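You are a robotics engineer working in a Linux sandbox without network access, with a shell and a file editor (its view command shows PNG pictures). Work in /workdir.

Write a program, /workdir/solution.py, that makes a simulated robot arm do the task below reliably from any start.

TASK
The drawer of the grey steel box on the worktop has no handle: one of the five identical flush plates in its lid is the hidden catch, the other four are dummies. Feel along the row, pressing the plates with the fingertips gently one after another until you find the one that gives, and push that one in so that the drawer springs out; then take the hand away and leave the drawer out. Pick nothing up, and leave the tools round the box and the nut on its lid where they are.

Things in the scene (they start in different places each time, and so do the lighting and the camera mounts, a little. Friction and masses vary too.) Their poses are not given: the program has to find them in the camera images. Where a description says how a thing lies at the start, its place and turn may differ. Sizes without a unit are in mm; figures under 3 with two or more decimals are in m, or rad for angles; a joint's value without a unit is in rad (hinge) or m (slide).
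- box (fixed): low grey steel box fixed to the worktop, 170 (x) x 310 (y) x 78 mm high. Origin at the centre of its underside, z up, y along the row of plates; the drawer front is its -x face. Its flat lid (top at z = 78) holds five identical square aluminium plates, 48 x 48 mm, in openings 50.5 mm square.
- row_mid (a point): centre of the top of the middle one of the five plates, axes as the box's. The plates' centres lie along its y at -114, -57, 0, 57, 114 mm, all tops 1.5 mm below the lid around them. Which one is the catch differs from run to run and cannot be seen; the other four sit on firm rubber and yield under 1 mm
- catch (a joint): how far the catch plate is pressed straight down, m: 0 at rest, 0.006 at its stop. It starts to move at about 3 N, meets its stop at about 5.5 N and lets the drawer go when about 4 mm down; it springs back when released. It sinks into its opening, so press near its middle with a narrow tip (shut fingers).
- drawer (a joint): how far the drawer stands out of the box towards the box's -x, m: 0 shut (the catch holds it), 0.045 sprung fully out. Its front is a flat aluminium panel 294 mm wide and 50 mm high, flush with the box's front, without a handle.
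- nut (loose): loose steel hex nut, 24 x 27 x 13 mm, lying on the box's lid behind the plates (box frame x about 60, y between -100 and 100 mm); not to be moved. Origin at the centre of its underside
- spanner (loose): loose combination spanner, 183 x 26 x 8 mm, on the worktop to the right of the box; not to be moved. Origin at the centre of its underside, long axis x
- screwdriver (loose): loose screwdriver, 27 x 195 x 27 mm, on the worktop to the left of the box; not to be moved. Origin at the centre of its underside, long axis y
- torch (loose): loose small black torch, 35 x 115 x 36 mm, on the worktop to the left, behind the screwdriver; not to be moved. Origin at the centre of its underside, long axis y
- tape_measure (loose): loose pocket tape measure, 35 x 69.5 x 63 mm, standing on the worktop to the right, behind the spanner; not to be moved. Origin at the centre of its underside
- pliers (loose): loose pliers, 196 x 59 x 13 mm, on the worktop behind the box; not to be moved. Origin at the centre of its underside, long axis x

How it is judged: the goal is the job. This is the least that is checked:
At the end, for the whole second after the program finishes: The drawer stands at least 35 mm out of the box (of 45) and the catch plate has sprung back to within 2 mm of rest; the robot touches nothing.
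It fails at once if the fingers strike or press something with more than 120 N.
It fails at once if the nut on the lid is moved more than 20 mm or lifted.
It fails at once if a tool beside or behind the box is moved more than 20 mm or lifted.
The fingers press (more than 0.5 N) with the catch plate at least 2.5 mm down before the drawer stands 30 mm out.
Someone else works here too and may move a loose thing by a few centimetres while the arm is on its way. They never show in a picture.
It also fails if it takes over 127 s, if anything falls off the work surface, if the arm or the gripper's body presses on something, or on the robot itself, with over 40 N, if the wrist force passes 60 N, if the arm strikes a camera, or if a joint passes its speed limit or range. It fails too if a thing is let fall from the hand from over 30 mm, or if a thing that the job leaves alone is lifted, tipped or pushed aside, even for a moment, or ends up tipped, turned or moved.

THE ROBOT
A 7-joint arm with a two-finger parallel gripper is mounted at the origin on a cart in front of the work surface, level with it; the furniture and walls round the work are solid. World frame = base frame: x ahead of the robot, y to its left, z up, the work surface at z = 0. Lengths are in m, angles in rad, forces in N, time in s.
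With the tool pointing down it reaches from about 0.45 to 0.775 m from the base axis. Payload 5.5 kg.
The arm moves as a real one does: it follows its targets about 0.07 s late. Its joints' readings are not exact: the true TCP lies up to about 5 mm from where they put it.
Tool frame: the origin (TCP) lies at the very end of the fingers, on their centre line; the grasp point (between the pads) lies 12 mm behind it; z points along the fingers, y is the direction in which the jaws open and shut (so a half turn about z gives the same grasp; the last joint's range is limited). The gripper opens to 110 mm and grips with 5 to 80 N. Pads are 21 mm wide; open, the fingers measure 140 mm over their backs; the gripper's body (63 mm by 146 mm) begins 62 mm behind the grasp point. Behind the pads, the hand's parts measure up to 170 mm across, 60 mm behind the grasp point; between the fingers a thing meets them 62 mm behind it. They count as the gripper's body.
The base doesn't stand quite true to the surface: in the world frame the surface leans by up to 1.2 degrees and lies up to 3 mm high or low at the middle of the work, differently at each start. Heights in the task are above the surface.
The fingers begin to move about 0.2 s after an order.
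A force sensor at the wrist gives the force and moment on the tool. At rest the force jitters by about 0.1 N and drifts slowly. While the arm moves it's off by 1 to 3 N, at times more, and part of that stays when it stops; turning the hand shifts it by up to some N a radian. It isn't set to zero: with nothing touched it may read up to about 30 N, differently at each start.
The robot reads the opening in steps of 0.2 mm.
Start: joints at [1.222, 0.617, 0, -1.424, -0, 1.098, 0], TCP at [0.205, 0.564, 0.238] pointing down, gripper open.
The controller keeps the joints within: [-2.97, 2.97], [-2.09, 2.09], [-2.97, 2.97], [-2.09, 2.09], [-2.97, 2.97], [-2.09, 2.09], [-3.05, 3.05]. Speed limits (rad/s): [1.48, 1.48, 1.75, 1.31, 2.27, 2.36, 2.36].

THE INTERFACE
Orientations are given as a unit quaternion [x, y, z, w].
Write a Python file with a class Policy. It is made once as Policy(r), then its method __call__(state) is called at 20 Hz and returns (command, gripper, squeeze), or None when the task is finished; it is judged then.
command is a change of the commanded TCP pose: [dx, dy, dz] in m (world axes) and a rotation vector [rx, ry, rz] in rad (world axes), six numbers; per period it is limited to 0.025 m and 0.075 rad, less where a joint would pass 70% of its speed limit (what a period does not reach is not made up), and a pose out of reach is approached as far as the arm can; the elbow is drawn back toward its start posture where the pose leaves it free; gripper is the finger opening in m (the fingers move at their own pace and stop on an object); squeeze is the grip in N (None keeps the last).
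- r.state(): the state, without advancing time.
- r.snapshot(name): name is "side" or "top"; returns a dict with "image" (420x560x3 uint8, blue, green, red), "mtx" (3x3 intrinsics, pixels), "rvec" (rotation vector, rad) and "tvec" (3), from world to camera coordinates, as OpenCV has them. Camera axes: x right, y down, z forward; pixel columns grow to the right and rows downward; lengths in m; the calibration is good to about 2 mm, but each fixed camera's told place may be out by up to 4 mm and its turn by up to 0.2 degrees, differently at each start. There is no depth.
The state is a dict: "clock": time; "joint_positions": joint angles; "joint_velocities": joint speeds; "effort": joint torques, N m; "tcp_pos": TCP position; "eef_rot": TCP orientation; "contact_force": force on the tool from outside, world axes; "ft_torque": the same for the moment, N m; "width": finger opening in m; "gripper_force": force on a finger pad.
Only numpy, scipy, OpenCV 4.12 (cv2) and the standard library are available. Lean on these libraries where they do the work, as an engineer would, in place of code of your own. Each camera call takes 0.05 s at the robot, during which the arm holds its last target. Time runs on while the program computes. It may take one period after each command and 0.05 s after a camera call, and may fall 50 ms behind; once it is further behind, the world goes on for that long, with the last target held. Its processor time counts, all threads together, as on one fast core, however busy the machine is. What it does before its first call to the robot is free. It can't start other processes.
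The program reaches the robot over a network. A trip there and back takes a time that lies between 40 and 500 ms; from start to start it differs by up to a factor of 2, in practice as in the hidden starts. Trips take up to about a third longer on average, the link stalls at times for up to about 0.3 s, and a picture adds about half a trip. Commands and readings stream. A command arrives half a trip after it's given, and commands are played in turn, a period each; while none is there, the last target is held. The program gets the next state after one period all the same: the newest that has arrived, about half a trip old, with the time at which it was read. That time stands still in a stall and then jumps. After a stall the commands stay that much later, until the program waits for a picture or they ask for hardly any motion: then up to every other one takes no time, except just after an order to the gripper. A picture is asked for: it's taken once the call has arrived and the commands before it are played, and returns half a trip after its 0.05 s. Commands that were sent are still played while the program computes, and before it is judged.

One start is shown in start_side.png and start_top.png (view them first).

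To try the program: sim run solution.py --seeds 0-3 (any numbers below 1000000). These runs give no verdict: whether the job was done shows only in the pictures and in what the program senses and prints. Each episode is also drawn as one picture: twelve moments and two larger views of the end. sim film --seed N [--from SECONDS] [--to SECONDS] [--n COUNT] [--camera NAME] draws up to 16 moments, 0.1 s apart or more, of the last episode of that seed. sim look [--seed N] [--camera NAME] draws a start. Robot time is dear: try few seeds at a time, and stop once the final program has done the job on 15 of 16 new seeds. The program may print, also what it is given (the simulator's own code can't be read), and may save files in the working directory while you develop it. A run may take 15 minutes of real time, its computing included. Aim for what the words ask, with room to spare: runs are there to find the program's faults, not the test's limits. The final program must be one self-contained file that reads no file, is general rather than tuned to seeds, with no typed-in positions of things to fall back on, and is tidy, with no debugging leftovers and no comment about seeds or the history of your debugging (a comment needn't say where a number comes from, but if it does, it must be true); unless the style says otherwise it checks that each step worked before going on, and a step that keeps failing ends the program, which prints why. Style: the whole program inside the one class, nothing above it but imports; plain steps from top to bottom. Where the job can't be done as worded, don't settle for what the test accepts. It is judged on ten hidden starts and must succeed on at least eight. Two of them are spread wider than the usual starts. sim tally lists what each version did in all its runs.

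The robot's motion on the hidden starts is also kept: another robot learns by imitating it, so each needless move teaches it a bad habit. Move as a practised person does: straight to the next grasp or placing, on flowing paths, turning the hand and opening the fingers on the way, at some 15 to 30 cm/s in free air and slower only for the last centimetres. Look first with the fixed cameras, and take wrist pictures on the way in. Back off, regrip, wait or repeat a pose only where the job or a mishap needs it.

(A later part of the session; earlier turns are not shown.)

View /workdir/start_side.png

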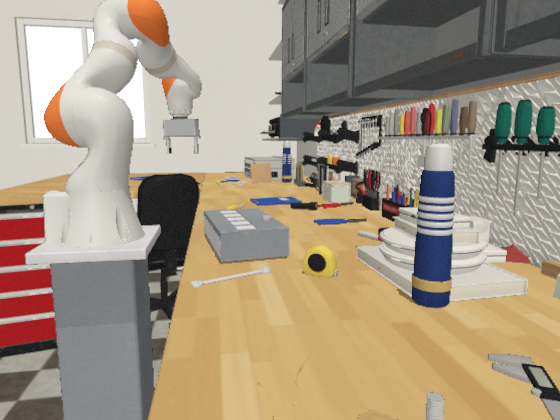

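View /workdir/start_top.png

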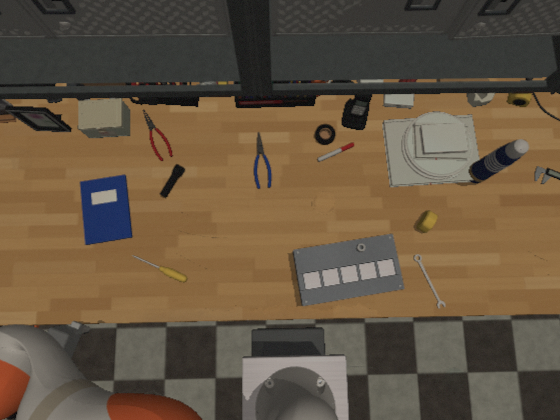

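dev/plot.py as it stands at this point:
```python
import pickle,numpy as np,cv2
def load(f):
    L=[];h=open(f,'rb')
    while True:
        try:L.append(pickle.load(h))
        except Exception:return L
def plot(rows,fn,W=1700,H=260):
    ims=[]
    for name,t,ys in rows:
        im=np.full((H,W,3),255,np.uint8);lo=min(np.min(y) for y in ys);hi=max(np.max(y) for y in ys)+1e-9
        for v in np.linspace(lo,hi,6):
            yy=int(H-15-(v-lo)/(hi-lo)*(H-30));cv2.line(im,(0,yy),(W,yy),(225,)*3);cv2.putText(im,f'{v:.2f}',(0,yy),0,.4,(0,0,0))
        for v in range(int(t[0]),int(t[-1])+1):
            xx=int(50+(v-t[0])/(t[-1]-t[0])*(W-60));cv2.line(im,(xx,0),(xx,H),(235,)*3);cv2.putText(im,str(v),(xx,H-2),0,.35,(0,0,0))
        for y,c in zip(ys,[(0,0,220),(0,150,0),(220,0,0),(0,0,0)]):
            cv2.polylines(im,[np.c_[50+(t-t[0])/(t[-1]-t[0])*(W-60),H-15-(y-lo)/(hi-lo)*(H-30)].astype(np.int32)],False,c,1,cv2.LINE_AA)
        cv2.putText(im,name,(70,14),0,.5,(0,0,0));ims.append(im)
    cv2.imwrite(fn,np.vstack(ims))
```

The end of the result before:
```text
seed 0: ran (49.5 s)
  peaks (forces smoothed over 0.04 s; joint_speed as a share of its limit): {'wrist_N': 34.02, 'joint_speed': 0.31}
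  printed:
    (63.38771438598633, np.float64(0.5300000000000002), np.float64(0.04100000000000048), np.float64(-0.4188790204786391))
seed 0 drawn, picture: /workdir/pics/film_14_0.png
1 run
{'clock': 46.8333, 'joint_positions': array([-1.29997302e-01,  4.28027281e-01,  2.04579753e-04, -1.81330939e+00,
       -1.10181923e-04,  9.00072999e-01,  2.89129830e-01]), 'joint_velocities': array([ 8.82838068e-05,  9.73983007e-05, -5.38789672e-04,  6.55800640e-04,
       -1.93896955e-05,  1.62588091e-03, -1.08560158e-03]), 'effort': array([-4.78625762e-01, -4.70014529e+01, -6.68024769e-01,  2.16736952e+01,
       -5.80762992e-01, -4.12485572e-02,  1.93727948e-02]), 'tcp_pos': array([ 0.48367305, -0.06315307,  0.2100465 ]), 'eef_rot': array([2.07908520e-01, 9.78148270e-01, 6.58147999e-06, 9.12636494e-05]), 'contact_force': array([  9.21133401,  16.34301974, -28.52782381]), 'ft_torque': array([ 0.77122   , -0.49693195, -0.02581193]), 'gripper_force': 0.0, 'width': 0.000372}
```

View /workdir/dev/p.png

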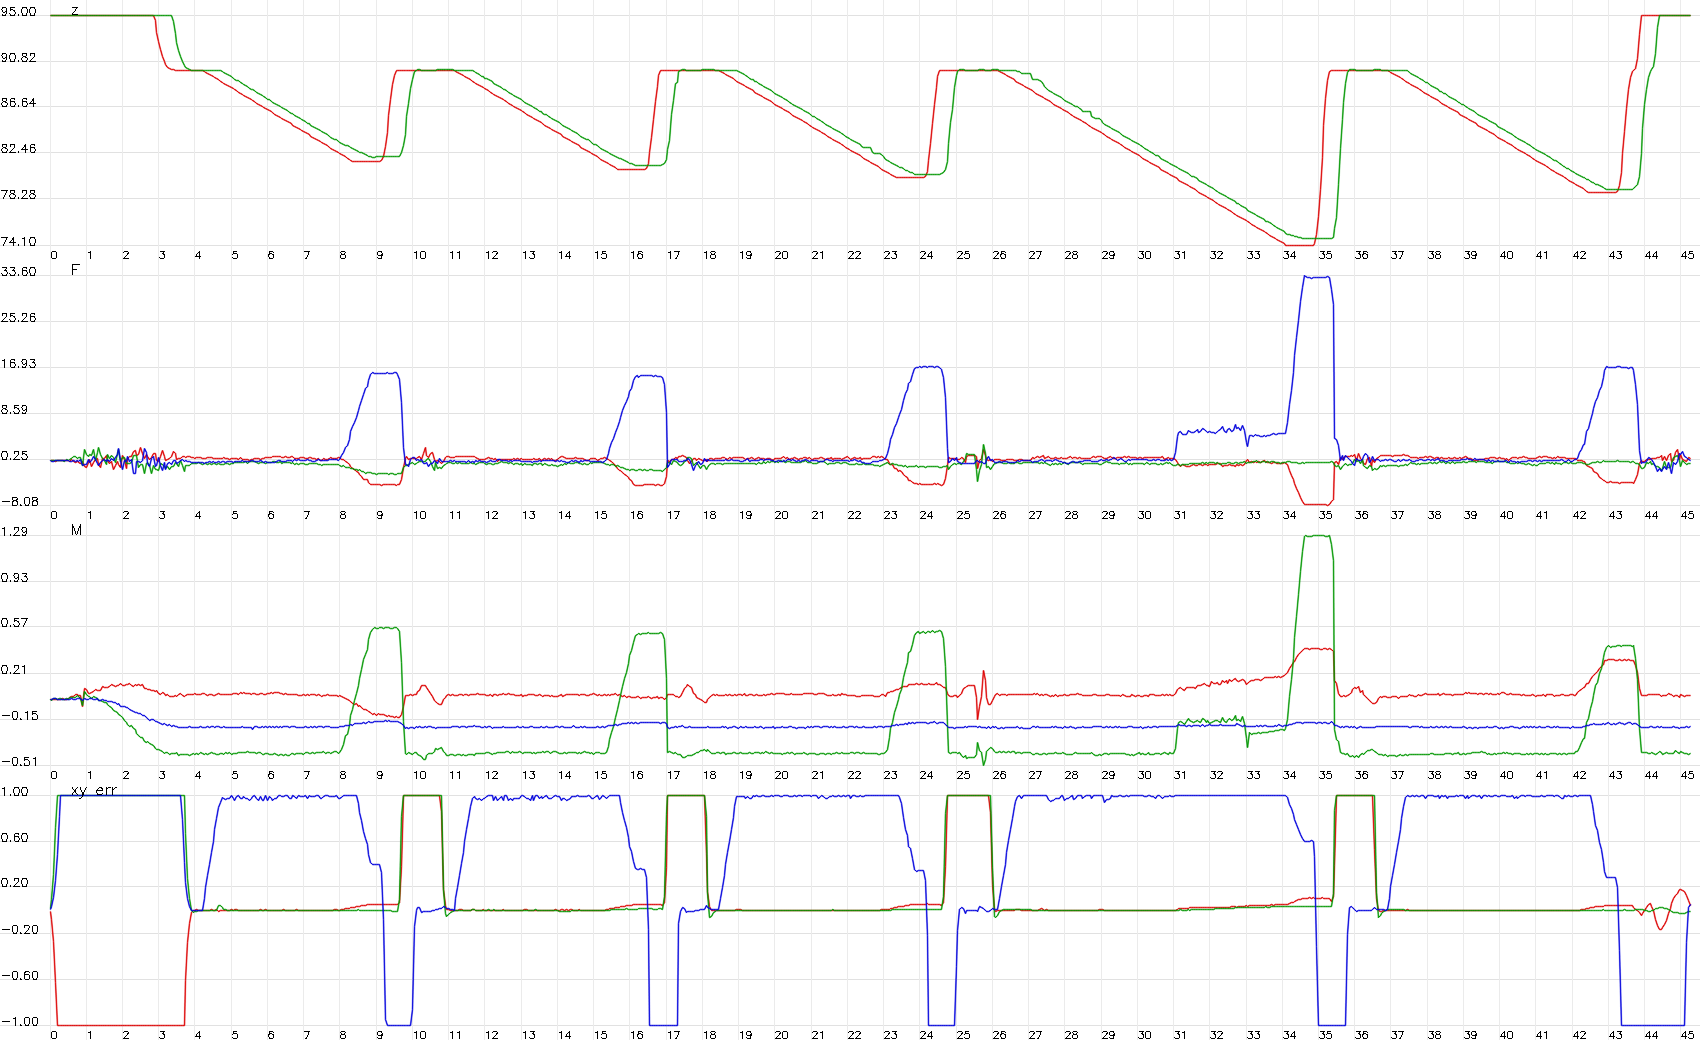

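```bash
cd /workdir; python3 -c "
import pickle,cv2,numpy as np
d=pickle.load(open('dev/end.pk','rb'))
a=cv2.resize(d['side']['image'][120:260,190:376],None,fx=5,fy=5,interpolation=cv2.INTER_CUBIC)
b=cv2.resize(d['top']['image'],(930,700))
cv2.imwrite('dev/h.png',np.hstack([a,b]))"
cd dev; python3 - <<'E'
from plot import *
np.set_printoptions(suppress=True,precision=3,linewidth=150)
L=load('log1.pk')
c=np.array([l[1] for l in L])*1e3;p=np.array([l[2]['tcp_pos'] for l in L])*1e3;F=np.array([l[2]['contact_force'] for l in L]);M=np.array([l[2]['ft_torque'] for l in L])
for a,b in((154,182),(615,628),(676,696)):
  for i in range(a,b):print(i,L[i][2]['clock'],c[i,2].round(2),p[i,2].round(2),F[i]-F[140],M[i]-M[140])
  print()
E
```

View /workdir/dev/h.png

```text
154 9.3 83.0 83.99 [-0.236 -0.176  0.132] [-0.008  0.01   0.005]
155 9.35 82.9 83.89 [-0.044 -0.09   0.117] [-0.009  0.008 -0.   ]
156 9.4 82.8 83.79 [-0.211 -0.091  0.184] [-0.005  0.015 -0.005]
157 9.45 82.7 83.69 [-0.238 -0.038  0.124] [-0.009  0.017 -0.001]
158 9.45 82.6 83.69 [-0.238 -0.038  0.124] [-0.009  0.017 -0.001]
159 9.5583 82.5 83.47 [-0.043 -0.067 -0.017] [-0.015  0.004  0.001]
160 9.6083 82.4 83.37 [-0.005 -0.251  0.189] [-0.008  0.013  0.005]
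161 9.6583 82.3 83.28 [-0.287 -0.465  0.891] [-0.014  0.034  0.007]
162 9.6917 82.2 83.22 [-0.425 -0.312  1.386] [-0.022  0.078  0.005]
163 9.7583 82.1 83.14 [-0.788 -0.631  2.399] [-0.031  0.143  0.012]
164 9.775 82.0 83.12 [-0.969 -0.62   2.689] [-0.036  0.153  0.011]
165 9.8333 81.9 83.03 [-1.181 -0.713  3.801] [-0.046  0.221  0.014]
166 9.9083 81.8 82.92 [-1.694 -0.812  5.188] [-0.052  0.304  0.022]
167 9.95 81.7 82.85 [-1.889 -0.891  6.164] [-0.07   0.352  0.016]
168 10.0 81.7 82.78 [-2.173 -1.065  6.984] [-0.074  0.42   0.026]
169 10.0417 81.7 82.71 [-2.595 -1.042  7.784] [-0.073  0.475  0.028]
170 10.1 81.7 82.63 [-2.769 -1.187  9.009] [-0.094  0.537  0.027]
171 10.15 81.7 82.55 [-3.009 -1.07   9.897] [-0.088  0.594  0.027]
172 10.2 81.7 82.47 [-3.396 -1.291 10.885] [-0.099  0.658  0.031]
173 10.2583 81.7 82.39 [-3.88  -1.407 11.958] [-0.115  0.736  0.038]
174 10.3 81.7 82.32 [-3.875 -1.67  12.979] [-0.117  0.778  0.029]
175 10.3333 81.7 82.27 [-4.022 -1.615 13.395] [-0.124  0.821  0.041]
176 10.3917 81.7 82.18 [-4.468 -1.609 14.462] [-0.136  0.893  0.042]
177 10.45 81.7 82.11 [-4.78  -1.624 15.548] [-0.144  0.948  0.035]
178 10.5 81.7 82.09 [-4.829 -1.657 15.885] [-0.154  0.975  0.038]
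179 10.5417 81.7 82.1 [-4.827 -1.706 15.829] [-0.149  0.986  0.046]
180 10.6083 81.7 82.1 [-4.954 -1.817 15.764] [-0.163  0.985  0.041]
181 10.65 81.7 82.1 [-4.851 -1.694 15.848] [-0.152  0.984  0.042]

615 32.35 80.8 81.79 [-0.25   0.093 -0.029] [-0.005  0.01   0.004]
616 32.4 80.7 81.69 [-0.073  0.285  0.186] [-0.001  0.007  0.002]
617 32.45 80.6 81.59 [-0.058  0.112  0.   ] [-0.006 -0.001  0.004]
618 32.4833 80.5 81.52 [-0.109  0.238  0.216] [-0.003  0.011  0.003]
619 32.55 80.4 81.39 [-0.126 -0.032  0.052] [-0.007  0.004  0.002]
620 32.6 80.3 81.29 [-0.164 -0.196  0.177] [-0.008  0.008  0.004]
621 32.65 80.2 81.19 [-0.255 -0.315  1.533] [0.006 0.047 0.009]
622 32.7 80.1 81.13 [-0.934 -0.104  4.311] [0.041 0.202 0.013]
623 32.7583 80.0 81.04 [-1.275 -0.159  5.023] [0.05  0.244 0.02 ]
624 32.7917 79.9 80.98 [-1.577 -0.256  5.235] [0.055 0.257 0.012]
625 32.8417 79.8 80.89 [-1.31  -0.181  4.772] [0.038 0.25  0.015]
626 32.9 79.7 80.78 [-1.401 -0.142  4.772] [0.029 0.235 0.015]
627 32.9417 79.6 80.7 [-1.672 -0.143  4.787] [0.052 0.254 0.009]

676 35.3917 74.7 75.8 [-0.916  0.353  4.668] [0.139 0.181 0.015]
677 35.45 74.6 75.68 [-1.111  0.295  4.782] [0.134 0.188 0.006]
678 35.5 74.5 75.59 [-1.026  0.215  4.965] [0.143 0.183 0.018]
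679 35.5417 74.4 75.5 [-1.011  0.141  4.854] [0.136 0.189 0.013]
680 35.6 74.3 75.39 [-1.133  0.235  4.928] [0.143 0.189 0.006]
681 35.6417 74.2 75.31 [-0.839  0.275  4.944] [0.148 0.187 0.009]
682 35.7083 74.1 75.17 [-1.125  0.342  4.902] [0.156 0.197 0.014]
683 35.7583 74.1 75.08 [-1.244  0.366  6.888] [0.171 0.27  0.011]
684 35.8083 74.1 75.02 [-2.239  0.442 10.197] [0.205 0.449 0.021]
685 35.85 74.1 74.98 [-3.154  0.276 12.769] [0.227 0.583 0.023]
686 35.9 74.1 74.93 [-3.989  0.197 15.994] [0.252 0.747 0.029]
687 35.95 74.1 74.89 [-4.743  0.344 19.048] [0.261 0.908 0.027]
688 36.0 74.1 74.84 [-5.597  0.187 22.34 ] [0.292 1.078 0.034]
689 36.05 74.1 74.8 [-6.359  0.153 25.47 ] [0.312 1.25  0.033]
690 36.1 74.1 74.75 [-7.266  0.178 28.864] [0.327 1.424 0.038]
691 36.1417 74.1 74.72 [-8.013  0.292 31.398] [0.345 1.58  0.028]
692 36.2 74.1 74.69 [-8.499  0.149 33.639] [0.357 1.7   0.033]
693 36.25 74.1 74.7 [-8.471  0.257 33.429] [0.363 1.705 0.038]
694 36.3 74.1 74.7 [-8.519  0.329 33.241] [0.357 1.7   0.038]
695 36.3333 74.1 74.7 [-8.498  0.332 33.257] [0.354 1.701 0.036]
```

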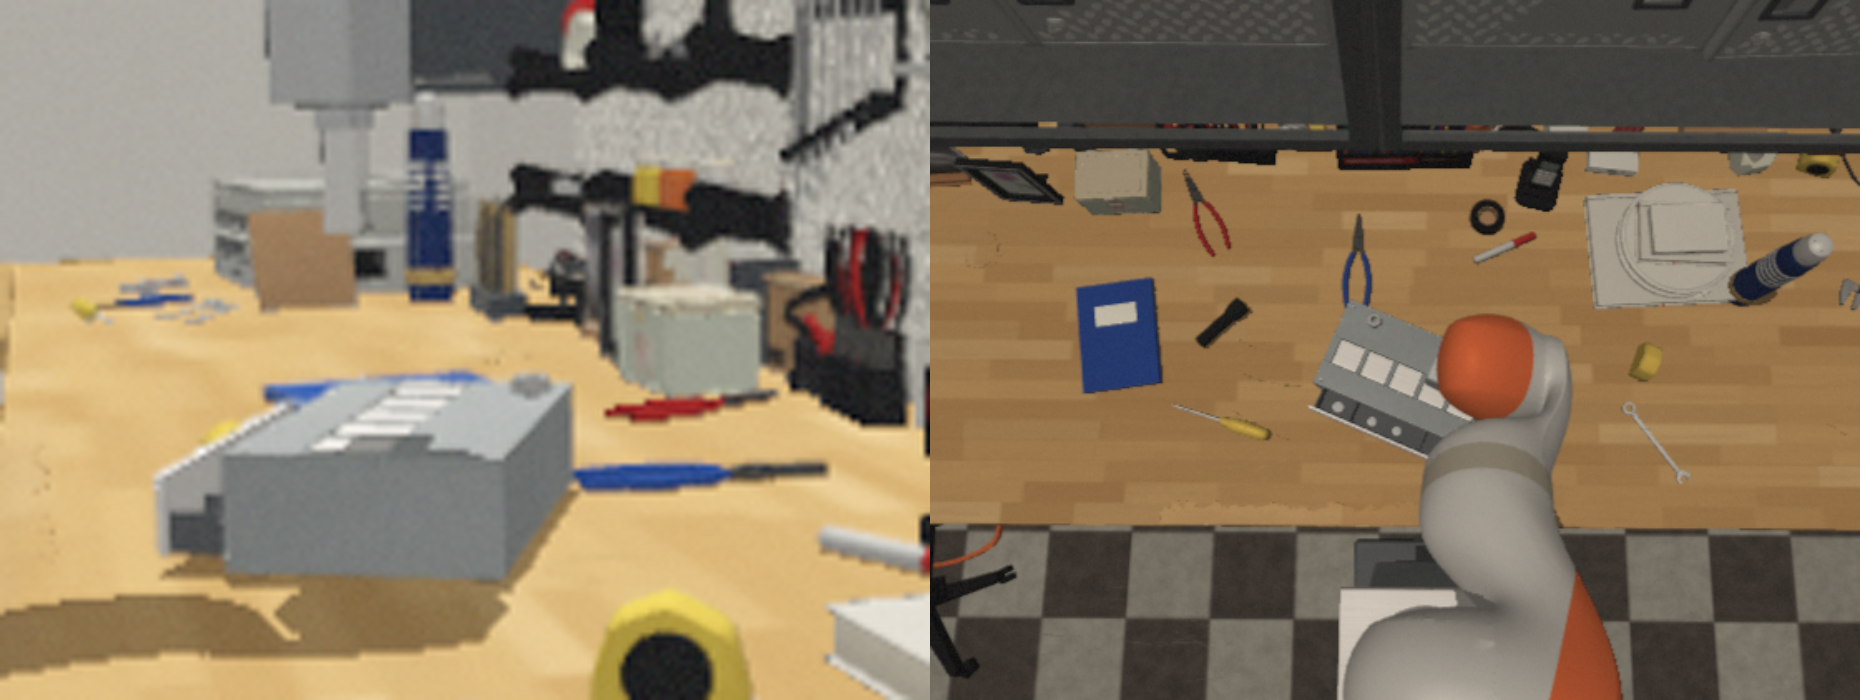

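```bash
cd /workdir; cat > solution.py <<'E'
import cv2
import numpy as np
from scipy.optimize import minimize
from scipy.spatial.transform import Rotation


class Policy:
    """Finds the row of plates, feels along it for the catch and pushes the catch in.

    Units are m, rad, N and s. The row frame has the box's axes and its origin on the middle plate.
    """

    PERIOD = 0.05
    UP = np.array([0.0, 0.0, 1.0])

    # The box
    PLATE_TOP = 0.0765          # above the work surface
    PLATE_SIZE = 0.048
    PLATE_PITCH = 0.057
    DRAWER_OUT = [(-0.110, -0.080), (-0.147, 0.147), (-0.060, -0.020)]  # row frame: x, y, z ranges

    # The arm
    HAND_LENGTH = 0.284         # wrist centre to TCP
    SENSOR_LEVER = 0.175        # force sensor to TCP
    WRIST_NEAREST = 0.435       # nearer to the base axis, the elbow is about to meet its limit
    TRAVEL_SPEED = 0.2
    SQUEEZE = 20.0

    # Feeling
    FIRST_CLEARANCE = 0.014     # covers the unknown height of the surface and the error of the TCP
    NEXT_CLEARANCE = 0.003      # covers the rim and the lean of the lid from one plate to the next
    LEAD = 0.0012               # how far the command may run ahead of the readings: bounds the force
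    FEEL_SPEED = 0.005
    TOUCH_FORCE = 1.8
    FIRM_FORCE = 9.5            # well above what the catch needs
    JAM_FORCE = 14.0
    RIM_STIFFNESS = 24e3        # N/m; rubber is softer, steel is harder
    GIVE_DEPTH = 0.0009
    PUSH_DEPTH = 0.0052         # past the release, short of the stop

    def __init__(self, r):
        self.r = r
        self.state = r.state()
        self.pos = np.array(self.state["tcp_pos"])          # commanded pose
        self.rot = Rotation.from_quat(self.state["eef_rot"])
        self.steps = self.job()

    def __call__(self, state):
        self.state = state
        return next(self.steps, None)

    # ---------------------------------------------------------------- the job

    def job(self):
        # 1. Find the row of plates.
        for _ in range(3):
            middle, axes, match = self.find_row(self.r.snapshot("top"))
            if match > 0.6:
                break
        else:
            print(f"Stopped: the row of plates is not to be seen (best match {match:.2f}).")
            return
        view_shut = self.r.snapshot("side")
        plates = [middle + axes.apply([0, k * self.PLATE_PITCH, 0]) for k in range(-2, 3)]
        if np.linalg.norm(plates[-1] - self.pos) < np.linalg.norm(plates[0] - self.pos):
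            plates.reverse()

        # 2. Go to the near end of the row, shutting the fingers and turning the hand on the way.
        aim = self.FIRST_CLEARANCE * self.UP                # from a plate as seen to where feeling starts
        lag = yield from self.glide(plates[0] + aim, 0.0, 0.10, self.hand_for(plates, axes))
        speed = min(self.FEEL_SPEED, self.LEAD / lag)
        if self.state["width"] > 0.005:
            print("Stopped: the fingers did not shut.")
            return

        # 3. Press the plates in turn, and back again if none gave. Repeat a press only after a mishap.
        to_try = plates + plates[-2::-1]
        mishaps = 0
        while True:
            outcome, top, touch_point = yield from self.press(speed)
            if outcome == "no touch":
                trouble = "there is no plate under the fingers"
                break
            aim[2] = top + self.NEXT_CLEARANCE - self.PLATE_TOP

            if outcome == "firm":
                to_try.pop(0)
                mishaps = 0
                trouble = "none of the plates gives"
            elif outcome == "rim":
                aim[:2] -= 0.006 * touch_point / np.linalg.norm(touch_point)
                mishaps += 1
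                trouble = "the fingers keep landing on the lid"
            else:
                # 4. The catch is in: take the hand away and see that the drawer is out.
                yield from self.glide(self.pos + 0.12 * self.UP)
                if self.drawer_is_out(view_shut, self.r.snapshot("side"), middle, axes):
                    print("Done: the drawer is out.")
                    return
                mishaps += 1
                trouble = "the catch goes in, but the drawer is not seen to come out"

            if not to_try or mishaps == 3:
                break
            yield from self.glide(to_try[0] + aim, 0.0 if outcome == "gave" else 0.016, 0.016)

        if outcome != "gave":
            yield from self.glide(self.pos + 0.12 * self.UP)
        print(f"Stopped: {trouble}.")

    # ---------------------------------------------------------------- seeing

    @staticmethod
    def project(view, points):
        """Pixel coordinates of world points."""
        in_camera = points @ cv2.Rodrigues(view["rvec"])[0].T + np.ravel(view["tvec"])
        pixels = in_camera @ view["mtx"].T
        return (pixels[..., :2] / pixels[..., 2:]).astype(np.float32)

    def find_row(self, view):
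        """Matches five bright squares on a dark lid. Returns the row's middle, its axes and the match."""
        grey = cv2.cvtColor(view["image"], cv2.COLOR_BGR2GRAY).astype(np.float32)

        def grid(half_x, half_y, cell):
            nx, ny = round(half_x / cell), round(half_y / cell)
            return np.dstack(np.mgrid[-nx:nx + 1, -ny:ny + 1]) * cell

        def place(cells, x, y, yaw):
            c, s = np.cos(yaw), np.sin(yaw)
            return cells @ np.array([[c, s, 0], [-s, c, 0]]) + [x, y, self.PLATE_TOP]

        def seen(cells, pose):
            return cv2.remap(grey, self.project(view, place(cells, *pose)), None, cv2.INTER_LINEAR)

        def pattern(cells):
            nearest = np.clip(np.round(cells[..., 1] / self.PLATE_PITCH), -2, 2) * self.PLATE_PITCH
            off_centre = np.maximum(abs(cells[..., 0]), abs(cells[..., 1] - nearest))
            return np.clip(0.5 + (self.PLATE_SIZE / 2 - off_centre) / 0.004, 0, 1).astype(np.float32)

        # Search the arm's reach, with the drawer anywhere on the robot's side of the box.
        area, cells = grid(0.44, 0.56, 0.004), grid(0.052, 0.148, 0.004)
        template = pattern(cells)
        candidates = []
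        for yaw in np.radians(np.arange(-88, 89, 4)):
            pose = (0.55, 0.0, yaw)
            scores = cv2.matchTemplate(seen(area, pose), template, cv2.TM_CCOEFF_NORMED)
            _, score, _, (col, row) = cv2.minMaxLoc(scores)
            x, y, _ = place(area[row, col] - cells[0, 0], *pose)
            candidates.append((score, x, y, yaw))
        start = np.array(max(candidates)[1:])

        # Refine to a fraction of a pixel.
        cells = grid(0.040, 0.148, 0.002)
        template = pattern(cells)
        fit = minimize(
            lambda pose: -cv2.matchTemplate(seen(cells, pose), template, cv2.TM_CCOEFF_NORMED).item(),
            start, method="Nelder-Mead",
            options={"initial_simplex": np.vstack([start, start + np.diag([0.003, 0.003, 0.03])]), "xatol": 2e-4})
        x, y, yaw = fit.x
        return np.array([x, y, self.PLATE_TOP]), Rotation.from_euler("z", yaw), -fit.fun

    def drawer_is_out(self, before, after, middle, axes):
        """Whether grey metal now hides the wood that showed where the sprung drawer belongs."""
        corners = np.stack(np.meshgrid(*self.DRAWER_OUT), axis=-1).reshape(-1, 3)
        outline = cv2.convexHull(self.project(after, middle + axes.apply(corners)))
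        region = cv2.fillConvexPoly(np.zeros(after["image"].shape[:2], np.uint8), np.int32(outline.round()), 1)
        was, now = (cv2.cvtColor(view["image"], cv2.COLOR_BGR2HSV)[..., 1] for view in (before, after))
        wood = (region > 0) & (was > 80)
        return np.count_nonzero(now[wood] < 0.6 * was[wood]) > 0.5 * np.count_nonzero(wood)

    # ---------------------------------------------------------------- moving

    def hand_for(self, plates, axes):
        """Fingers down, jaws along the row; leaning outward if a plate is too near the base for that."""
        upright = min((axes * Rotation.from_euler(axis, np.pi) for axis in "xy"),
                      key=lambda rot: (rot * self.rot.inv()).magnitude())
        nearest = min(plates, key=np.linalg.norm)
        radius = np.hypot(*nearest[:2])
        lean = np.arcsin(np.clip((self.WRIST_NEAREST - radius) / self.HAND_LENGTH, 0, 0.5))
        return Rotation.from_rotvec(lean * np.cross(self.UP, nearest) / radius) * upright

    def command(self, pos, rot):
        """One period's command, to the given pose with the fingers shut."""
        change = np.concatenate([pos - self.pos, (rot * self.rot.inv()).as_rotvec()])
        self.pos, self.rot = pos, rot
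        return change, 0.0, self.SQUEEZE

    def glide(self, goal, rise=0.0, drop=0.0, rot=None):
        """Moves in one smooth arc that leaves upward by `rise` and arrives from `drop` above the goal.

        Returns how long the readings lagged behind the commands.
        """
        u = np.linspace(0, 1, 200)[:, None]
        curve = ((1 - u) ** 3 * self.pos + 3 * u * (1 - u) ** 2 * (self.pos + rise * self.UP)
                 + 3 * u ** 2 * (1 - u) * (goal + drop * self.UP) + u ** 3 * goal)
        along = np.append(0, np.cumsum(np.linalg.norm(np.diff(curve, axis=0), axis=1)))
        periods = round((0.4 + along[-1] / self.TRAVEL_SPEED) / self.PERIOD)
        t = np.arange(1, periods + 1) / periods
        shares = t ** 3 * (10 - 15 * t + 6 * t ** 2)
        path = np.column_stack([np.interp(shares * along[-1], along, column) for column in curve.T])
        start = self.rot
        turn = np.zeros(3) if rot is None else (rot * start.inv()).as_rotvec()

        behind = []
        for i, (pos, share) in enumerate(zip(path, shares)):
            behind.append(i - np.linalg.norm(path - self.state["tcp_pos"], axis=1).argmin())
            yield self.command(pos, Rotation.from_rotvec(share * turn) * start)
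        return max(np.median(behind[periods // 2:]), 1) * self.PERIOD

    # ---------------------------------------------------------------- feeling

    def press(self, speed):
        """Presses straight down, and pushes the plate in if it gives.

        Returns "firm", "gave", "rim" or "no touch", the height of the first touch,
        and for "rim" where on the fingertips (world x, y from the TCP) the lid was met.
        """
        start = self.pos.copy()
        deadline = self.state["clock"] + 30.0
        free = []                   # force and moment read while nothing was touched
        free_z, top = start[2], None

        while self.state["clock"] < deadline and self.pos[2] > self.PLATE_TOP - 0.025:
            tcp = self.state["tcp_pos"]
            floor = start[2] - self.LEAD

            # The first readings still show the way here.
            if free or np.linalg.norm(tcp - start) < 0.0005 or self.arrived(tcp, start):
                wrench = np.concatenate([self.state["contact_force"], self.state["ft_torque"]])
                load = wrench - np.median(free[-20:] or [wrench], axis=0)
                floor = tcp[2] - self.LEAD
                if load[2] < self.TOUCH_FORCE:
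                    free.append(wrench)
                    free_z, top = tcp[2], None
                elif top is None:
                    top = tcp[2]

            if top is not None:
                depth = top - tcp[2]
                giving = depth > self.GIVE_DEPTH
                if depth > self.PUSH_DEPTH - 0.0005:
                    return "gave", top, None
                if load[2] > (self.JAM_FORCE if giving else self.FIRM_FORCE):
                    if depth > 0.004:
                        return "gave", top, None
                    if depth > 0.0015 or load[2] > self.RIM_STIFFNESS * (free_z - tcp[2]):
                        return "rim", top, self.touch_point(load)
                    return "firm", top, None
                floor = max(floor, top - (self.PUSH_DEPTH if giving else self.GIVE_DEPTH + 0.0004))

            step = np.clip(self.pos[2] - floor, 0, speed * self.PERIOD)
            yield self.command(self.pos - step * self.UP, self.rot)
        return "no touch", None, None

    def arrived(self, tcp, start):
        return np.linalg.norm(tcp[:2] - start[:2]) < 0.001 and tcp[2] < start[2]

    def touch_point(self, load):
        """Where a downward press acts, as world x, y from the TCP."""
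        force = load[:3]
        moment = load[3:] - np.cross(self.rot.apply([0, 0, self.SENSOR_LEVER]), force)
        return np.array([-moment[1], moment[0]]) / force[2]
E
cat > dev/vt.py <<'E'
import sys,pickle,glob,time,numpy as np
sys.path.insert(0,'/workdir')
from solution import Policy
p=Policy.__new__(Policy)
for f in sorted(glob.glob('/workdir/dev/s*.pkl')):
    d=pickle.load(open(f,'rb'));t=time.process_time()
    m,a,s=p.find_row(d['top']);print(f[-7:],m.round(4),np.degrees(a.as_rotvec()[2]).round(2),round(s,3),round(time.process_time()-t,3))
d=pickle.load(open('/workdir/dev/s01.pkl','rb'));m,a,s=p.find_row(d['top'])
for n in('hover','end'):print(p.drawer_is_out(d['side'],pickle.load(open(f'/workdir/dev/{n}.pk','rb'))['side'],m,a))
E
python3 dev/vt.py
cat > dev/scan_tail.py <<'E'

import pickle
Base=Policy
class Policy(Base):
    def job(self):
        np.set_printoptions(suppress=True,precision=2,linewidth=150)
        middle, axes, match = self.find_row(self.r.snapshot("top"))
        P=middle+axes.apply([0,.057,0])
        lag = yield from self.glide(P+[0,0,.014], 0.0, 0.10, self.hand_for([P], axes))
        speed=self.LEAD/lag;print('lag',lag)
        o,top,tp=yield from self.press(speed);print(o,top)
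        self.RIM_STIFFNESS=0
        for dx,dy in [(0,0)]+[(0,s*v) for s in(1,-1) for v in(10,13,16,19,22)]+[(s*v,0) for s in(1,-1) for v in(9,12,15,18,21)]:
            g=P+axes.apply([dx/1e3,dy/1e3,0]);g[2]=top+.003
            yield from self.glide(g,.01,.01)
            o,t,tp=yield from self.press(speed)
            print(dx,dy,o,round((t-top)*1e3,2),'depth',round((t-self.state['tcp_pos'][2])*1e3,2),axes.inv().apply([*tp,0])[:2]*1e3,self.load)
        yield from self.glide(self.pos+[0,0,.05])
    def touch_point(self,load):
        self.load=load;return Base.touch_point(self,load)
E
cat solution.py dev/scan_tail.py > dev/scan.py; sim run dev/scan.py --seeds 0
```

```text
s00.pkl [ 0.5173 -0.0841  0.0765] -5.04 0.951 0.24
s01.pkl [0.529  0.0405 0.0765] -22.89 0.965 0.231
s02.pkl [ 0.4362 -0.0408  0.0765] -0.6 0.95 0.237
s03.pkl [ 0.4894 -0.1036  0.0765] -37.57 0.944 0.267
s04.pkl [0.5246 0.1631 0.0765] 5.82 0.93 0.264
s05.pkl [0.4886 0.0507 0.0765] 18.52 0.841 0.247
s06.pkl [0.5108 0.0437 0.0765] -29.61 0.924 0.261
s07.pkl [ 0.5191 -0.0514  0.0765] -4.47 0.873 0.243
s08.pkl [0.4489 0.1291 0.0765] -3.84 0.915 0.238
s09.pkl [0.5496 0.0329 0.0765] 29.75 0.937 0.234
s10.pkl [ 0.4465 -0.0342  0.0765] -40.41 0.958 0.246
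s11.pkl [0.5591 0.2085 0.0765] 10.63 0.97 0.234
False
True
seed 0: ran (54.91 s, 0.2 s of it while the program computed)
  peaks (forces smoothed over 0.04 s; joint_speed as a share of its limit): {'wrist_N': 43.8, 'joint_speed': 0.6}
  printed:
    lag 0.5
    firm 0.08241654315318046
    0 0 rim -0.02 depth 0.65 [-4.49  4.83] [-3.3  -0.32  9.93  0.01  0.6   0.02]
    0 10 rim 0.08 depth 0.66 [-9.44  9.88] [-2.96 -0.87 10.11 -0.02  0.57  0.02]
    0 13 rim 1.74 depth 0.1 [-8.62 10.67] [-2.93 -0.87 10.89 -0.01  0.55  0.03]
    0 16 rim 1.86 depth 0.09 [-11.84   6.05] [-2.8  -0.74 10.38 -0.02  0.58  0.02]
    0 19 rim 1.85 depth 0.07 [-10.02   7.42] [-3.9  -1.07 13.03 -0.05  0.77  0.04]
    0 22 rim 1.85 depth 0.04 [-8.75  1.46] [-2.84 -0.57  9.84 -0.05  0.57  0.02]
    0 -10 rim 0.12 depth 0.64 [-9.77 -1.16] [-2.01  0.39  9.53  0.09  0.44  0.04]
    0 -13 rim 1.13 depth 0.11 [ -4.16 -17.79] [-3.13  0.06 11.98 -0.17  0.68 -0.04]
    0 -16 rim 1.12 depth 0.04 [-11.69 -10.02] [-2.67 -0.58 10.31 -0.15  0.62 -0.03]
    0 -19 rim 1.04 depth 0.0 [-13.7  -13.81] [-3.39 -0.38 14.28 -0.17  0.85 -0.03]
    0 -22 rim 1.16 depth 0.09 [-15.62  -6.78] [-2.66 -0.66 11.73 -0.12  0.66 -0.02]
    9 0 rim -0.06 depth 0.62 [-13.53   4.22] [-2.88 -0.64 10.68 -0.01  0.62  0.02]
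    12 0 rim 1.38 depth 0.12 [0.3  0.81] [-2.85 -0.48 10.6  -0.08  0.49 -0.  ]
    15 0 rim 1.5 depth 0.1 [3.02 2.92] [-4.01 -0.47 12.34 -0.06  0.65 -0.  ]
    18 0 rim 1.54 depth 0.07 [-5.62  5.92] [-3.19 -0.7  11.08 -0.04  0.59  0.01]
    21 0 rim 1.59 depth 0.1 [-0.99  5.64] [-3.62 -0.51 11.14 -0.03  0.62  0.02]
    -9 0 rim -0.05 depth 0.55 [-11.9    5.12] [-2.4  -0.61  9.88 -0.01  0.51  0.02]
    -12 0 rim -0.05 depth 0.62 [-10.11  11.6 ] [-2.83 -0.84  9.97 -0.    0.54  0.02]
    -15 0 rim -0.07 depth 0.57 [-11.12   7.57] [-2.53 -0.62  9.54 -0.    0.51  0.02]
    -18 0 rim -0.05 depth 0.84 [-6.37  5.4 ] [-3.52 -0.53 12.49  0.    0.66  0.02]
    -21 0 rim 1.62 depth 0.17 [-14.14   5.17] [-2.85 -0.82 11.67 -0.02  0.63  0.02]
seed 0 drawn, picture: /workdir/pics/film_15_0.png
1 run
```

```bash
cd /workdir; python3 - <<'E'
s=open('solution.py').read()
a=s.index("        # 3. Press the plates");b=s.index("    # ---------------------------------------------------------------- seeing")
s=s[:a]+'''        # 3. Press the plates in turn, and back again if none gave. Repeat a press only after a mishap.
        to_try = plates + plates[-2::-1]
        mishaps = 0
        while True:
            if not (yield from self.arrive(speed)):
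                trouble = "the arm does not get to the plate"
                break
            outcome, top, unloaded = yield from self.press(speed)
            if outcome == "nothing":
                trouble = "no plate is to be felt under the fingers"
                break
            aim[2] = top + self.NEXT_CLEARANCE - self.PLATE_TOP

            if outcome == "firm":
                to_try.pop(0)
                mishaps = 0
                trouble = "none of the plates gives"
            elif outcome == "rim":
                along_row = axes.apply([0, 1, 0])
                contact = yield from self.find_contact(unloaded)
                aim -= self.SIDESTEP * np.sign(contact @ along_row) * along_row
                mishaps += 1
                trouble = "the fingers keep landing on the lid"
            else:
                # 4. The catch is in: take the hand away and see that the drawer is out.
                yield from self.glide(self.pos + self.RETREAT * self.UP)
                if self.drawer_is_out(view_shut, self.r.snapshot("side"), middle, axes):
                    print("Done: the drawer is out.")
                    return
                mishaps += 1
                trouble = "the catch goes in, but the drawer is not seen to come out"

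            if not to_try or mishaps == 3:
                break
            yield from self.glide(to_try[0] + aim, rise=0.0 if outcome == "gave" else self.HOP, drop=self.HOP)

        if self.pos[2] < self.PLATE_TOP + self.RETREAT / 2:
            yield from self.glide(self.pos + self.RETREAT * self.UP)
        print(f"Stopped: {trouble}.")

'''+s[b:]
a=s.index("    def press(self, speed)")
s=s[:a]+'''    def wrench(self):
        return np.concatenate([self.state["contact_force"], self.state["ft_torque"]])

    def creep(self, floor, speed):
        """One period's command straight down, no further than to `floor`."""
        return self.command(self.pos - np.clip(self.pos[2] - floor, 0, speed * self.PERIOD) * self.UP, self.rot)

    def arrive(self, speed):
        """Starts down while the readings catch up with the last glide. Returns whether they did."""
        goal = self.pos
        for _ in range(round(3.0 / self.PERIOD)):
            off = self.state["tcp_pos"] - goal
            if np.hypot(*off[:2]) < 0.003 and off[2] < 0.0002:
                return True
            yield self.creep(goal[2] - self.LEAD, speed)
        return False

    def press(self, speed):
        """Presses straight down, and pushes the plate in if it gives.

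        Returns the outcome ("firm", "gave", "rim" or "nothing"), the height of the first touch
        and what the force sensor read before it.
        """
        free = {}                   # readings from before the touch, by their time
        deadline = self.state["clock"] + 30.0
        while self.state["clock"] < deadline and self.pos[2] > self.PLATE_TOP - 0.025:
            z = self.state["tcp_pos"][2]
            unloaded = np.median(list(free.values())[-20:] or [self.wrench()], axis=0)
            force = (self.wrench() - unloaded)[2]
            floor = z - self.LEAD

            if len(free) < 4 or force < self.TOUCH_FORCE:
                free[self.state["clock"]] = self.wrench()
                free_z, top = z, None
            else:
                top = z if top is None else top
                depth = top - z
                giving = depth > self.GIVE_DEPTH
                blocked = force > (self.JAM_FORCE if giving else self.FIRM_FORCE)
                if depth > (self.RELEASE_DEPTH if blocked else self.PUSH_DEPTH - self.SAG):
                    return "gave", top, unloaded
                if blocked:
                    on_rim = depth > 2 * self.GIVE_DEPTH or force > self.RIM_STIFFNESS * (free_z - z)
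                    return "rim" if on_rim else "firm", top, unloaded
                floor = max(floor, top - (self.PUSH_DEPTH if giving else self.GIVE_DEPTH + self.SAG))

            yield self.creep(floor, speed)
        return "nothing", None, None

    def find_contact(self, unloaded):
        """Holds still for a few readings. Returns where the fingertips bear, as an offset from the TCP."""
        loads = []
        for _ in range(5):
            yield self.command(self.pos, self.rot)
            loads.append(self.wrench() - unloaded)
        force, moment = np.mean(loads, axis=0).reshape(2, 3)
        moment_at_tcp = moment - np.cross(self.rot.apply([0, 0, self.SENSOR_LEVER]), force)
        return np.cross(self.UP, moment_at_tcp) / force[2]
'''
s=s.replace("    SQUEEZE = 20.0\n","    SQUEEZE = 20.0\n    HOP = 0.016                 # rise and drop of the arc from plate to plate\n    RETREAT = 0.10\n")
s=s.replace("SENSOR_LEVER = 0.175 ","SENSOR_LEVER = 0.195 ")
s=s.replace("""    GIVE_DEPTH = 0.0009
""","""    SIDESTEP = 0.007            # away from a rim that was met
    SAG = 0.0004                # how far the pressing fingers may stay behind their command
    GIVE_DEPTH = 0.0009
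    RELEASE_DEPTH = 0.004
""")
s=s.replace("self.glide(plates[0] + aim, 0.0, 0.10, self.hand_for(plates, axes))","self.glide(plates[0] + aim, drop=0.10, rot=self.hand_for(plates, axes))")
open('solution.py','w').write(s)
E
cat > dev/log_tail.py <<'E'

import pickle
Base=Policy
class Policy(Base):
    OFF=0.0
    def __init__(s,r):
        Base.__init__(s,r); s.L=[]; s.id='%d'%abs(s.state['contact_force'][0]*1e5)
        s.f=open(f'/workdir/dev/L{s.id}.log','wb'); s.q=0
    def __call__(s,st):
        c=Base.__call__(s,st); s.L.append(st); pickle.dump((0,s.pos,st),s.f); s.f.flush()
        if c is None: print('id',s.id,'min q4',round(min(l['joint_positions'][3] for l in s.L),3),'q6',round(max(l['joint_positions'][5] for l in s.L),2),'q7',round(st['joint_positions'][6],2))
        return c
    def find_row(s,v):
        m,a,k=Base.find_row(s,v); print('row',m.round(3),np.degrees(a.as_rotvec()[2]).round(1),round(k,2)); s.top0=v
        return m+a.apply([0,s.OFF,0]),a,k
    def press(s,speed):
        n=len(s.L); o,top,u=yield from Base.press(s,speed)
        if top is not None:
            z=np.array([l['tcp_pos'][2] for l in s.L[n:]]);f=np.array([l['contact_force'][2] for l in s.L[n:]])-u[2]
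            fr=f[z>top+.0003]
            print(f"t={s.state['clock']:.1f} {o} v={speed*1e3:.1f} top={top*1e3:.1f} depth={(top-s.state['tcp_pos'][2])*1e3:.2f} cmd={(top-s.pos[2])*1e3:.2f} F={s.wrench()[2]-u[2]:.1f} maxF={f.max():.1f} freenoise={abs(fr).max() if len(fr) else -1:.2f}")
        return o,top,u
    def find_contact(s,u):
        c=yield from Base.find_contact(s,u); print('contact',(c*1e3).round(1)); return c
    def drawer_is_out(s,b,a,m,ax):
        pickle.dump((b,a,m,ax,s.top0),open(f'/workdir/dev/D{s.id}.drw','wb')); return Base.drawer_is_out(s,b,a,m,ax)
E
cat solution.py dev/log_tail.py > dev/logged.py; sim run dev/logged.py --seeds 0-3; sim run dev/logged.py --seeds 10-11
python3 - <<'E'
import pickle,numpy as np,cv2
d=pickle.load(open('/workdir/dev/s00.pkl','rb'))
def ray(c,u,v):
    R=cv2.Rodrigues(c['rvec'])[0];return -R.T@c['tvec'],R.T@np.linalg.inv(c['mtx'])@[u,v,1]
cv2.imwrite('/workdir/dev/h.png',np.hstack([cv2.resize(d[n]['image'],None,fx=1.6,fy=1.6) for n in d]))
E
```

View /workdir/dev/h.png

```text
seed 0: ran (23.01 s, 0.17 s of it while the program computed)
  peaks (forces smoothed over 0.04 s; joint_speed as a share of its limit): {'wrist_N': 16.56, 'joint_speed': 0.6}
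  printed:
    row [0.529 0.04  0.076] -22.9 0.97
    t=8.4 firm v=2.4 top=83.1 depth=0.56 cmd=1.30 F=9.6 maxF=8.2 freenoise=0.41
    t=11.6 firm v=2.4 top=82.3 depth=0.52 cmd=1.30 F=9.9 maxF=8.6 freenoise=0.35
    t=14.7 firm v=2.4 top=81.7 depth=0.67 cmd=1.30 F=10.6 maxF=9.0 freenoise=0.38
    t=20.0 gave v=2.4 top=81.1 depth=4.84 cmd=5.20 F=4.6 maxF=6.2 freenoise=0.36
    Done: the drawer is out.
    id 879455 min q4 -1.809 q6 1.1 q7 -2.77
seed 1: ran (13.5 s, 0.18 s of it while the program computed)
  peaks (forces smoothed over 0.04 s; joint_speed as a share of its limit): {'wrist_N': 6.26, 'joint_speed': 0.38}
  printed:
    row [ 0.517 -0.084  0.076] -5.0 0.95
    t=10.7 gave v=3.0 top=79.9 depth=4.90 cmd=5.20 F=4.4 maxF=6.2 freenoise=0.56
    Done: the drawer is out.
    id 254892 min q4 -1.891 q6 1.1 q7 0.13
seed 2: ran (16.46 s, 0.17 s of it while the program computed)
  peaks (forces smoothed over 0.04 s; joint_speed as a share of its limit): {'wrist_N': 6.26, 'joint_speed': 0.55}
  printed:
    row [ 0.489 -0.104  0.076] -37.6 0.94
    t=13.5 gave v=2.4 top=77.9 depth=4.91 cmd=5.20 F=4.8 maxF=6.5 freenoise=0.68
    Done: the drawer is out.
    id 65687 min q4 -1.879 q6 1.1 q7 -2.51
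seed 3: stopped at 25.23 s: the force at the wrist passed 60 N (25.23 s, 0.18 s of it while the program computed)
  peaks (forces smoothed over 0.04 s; joint_speed as a share of its limit): {'wrist_N': 60.06, 'joint_speed': 0.38}
  printed:
    row [ 0.436 -0.041  0.076] -0.6 0.95
    t=12.3 firm v=2.4 top=73.6 depth=0.59 cmd=1.30 F=10.1 maxF=8.0 freenoise=0.69
    t=15.1 firm v=2.4 top=73.2 depth=0.57 cmd=1.30 F=9.6 maxF=8.4 freenoise=0.38
    t=18.1 firm v=2.4 top=72.9 depth=0.63 cmd=1.30 F=10.2 maxF=9.1 freenoise=0.39
    t=24.0 rim v=2.4 top=68.8 depth=2.31 cmd=3.47 F=16.0 maxF=12.7 freenoise=6.08
    contact [ 5.2  4.9 -0. ]
seed 0 drawn, picture: /workdir/pics/film_19_0.png
seed 1 drawn, picture: /workdir/pics/film_19_1.png
seed 2 drawn, picture: /workdir/pics/film_19_2.png
seed 3 drawn, picture: /workdir/pics/film_19_3.png
4 run
seed 10: ran (28.48 s, 0.17 s of it while the program computed)
  peaks (forces smoothed over 0.04 s; joint_speed as a share of its limit): {'wrist_N': 15.32, 'joint_speed': 0.29}
  printed:
    row [0.559 0.208 0.076] 10.6 0.97
    t=8.6 firm v=2.0 top=83.8 depth=0.67 cmd=1.30 F=10.2 maxF=9.3 freenoise=0.58
    t=12.2 firm v=2.0 top=83.1 depth=0.60 cmd=1.30 F=9.7 maxF=8.7 freenoise=0.54
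    t=15.7 firm v=2.0 top=82.5 depth=0.58 cmd=1.30 F=9.5 maxF=8.7 freenoise=0.45
    t=19.2 firm v=2.0 top=81.8 depth=0.56 cmd=1.30 F=10.0 maxF=9.0 freenoise=0.46
    t=25.2 gave v=2.0 top=81.5 depth=4.85 cmd=5.20 F=4.7 maxF=6.4 freenoise=0.44
    Done: the drawer is out.
    id 566781 min q4 -1.543 q6 1.1 q7 -0.02
seed 11: ran (19.08 s, 0.19 s of it while the program computed)
  peaks (forces smoothed over 0.04 s; joint_speed as a share of its limit): {'wrist_N': 13.7, 'joint_speed': 0.59}
  printed:
    row [ 0.446 -0.034  0.076] -40.4 0.96
    t=11.1 firm v=2.4 top=77.7 depth=0.72 cmd=1.30 F=10.0 maxF=9.1 freenoise=0.75
    t=16.1 gave v=2.4 top=77.8 depth=4.81 cmd=5.20 F=4.6 maxF=6.8 freenoise=0.38
    Done: the drawer is out.
    id 1324729 min q4 -1.846 q6 1.1 q7 -2.47
seed 10 drawn, picture: /workdir/pics/film_21_10.png
seed 11 drawn, picture: /workdir/pics/film_21_11.png
2 run
```

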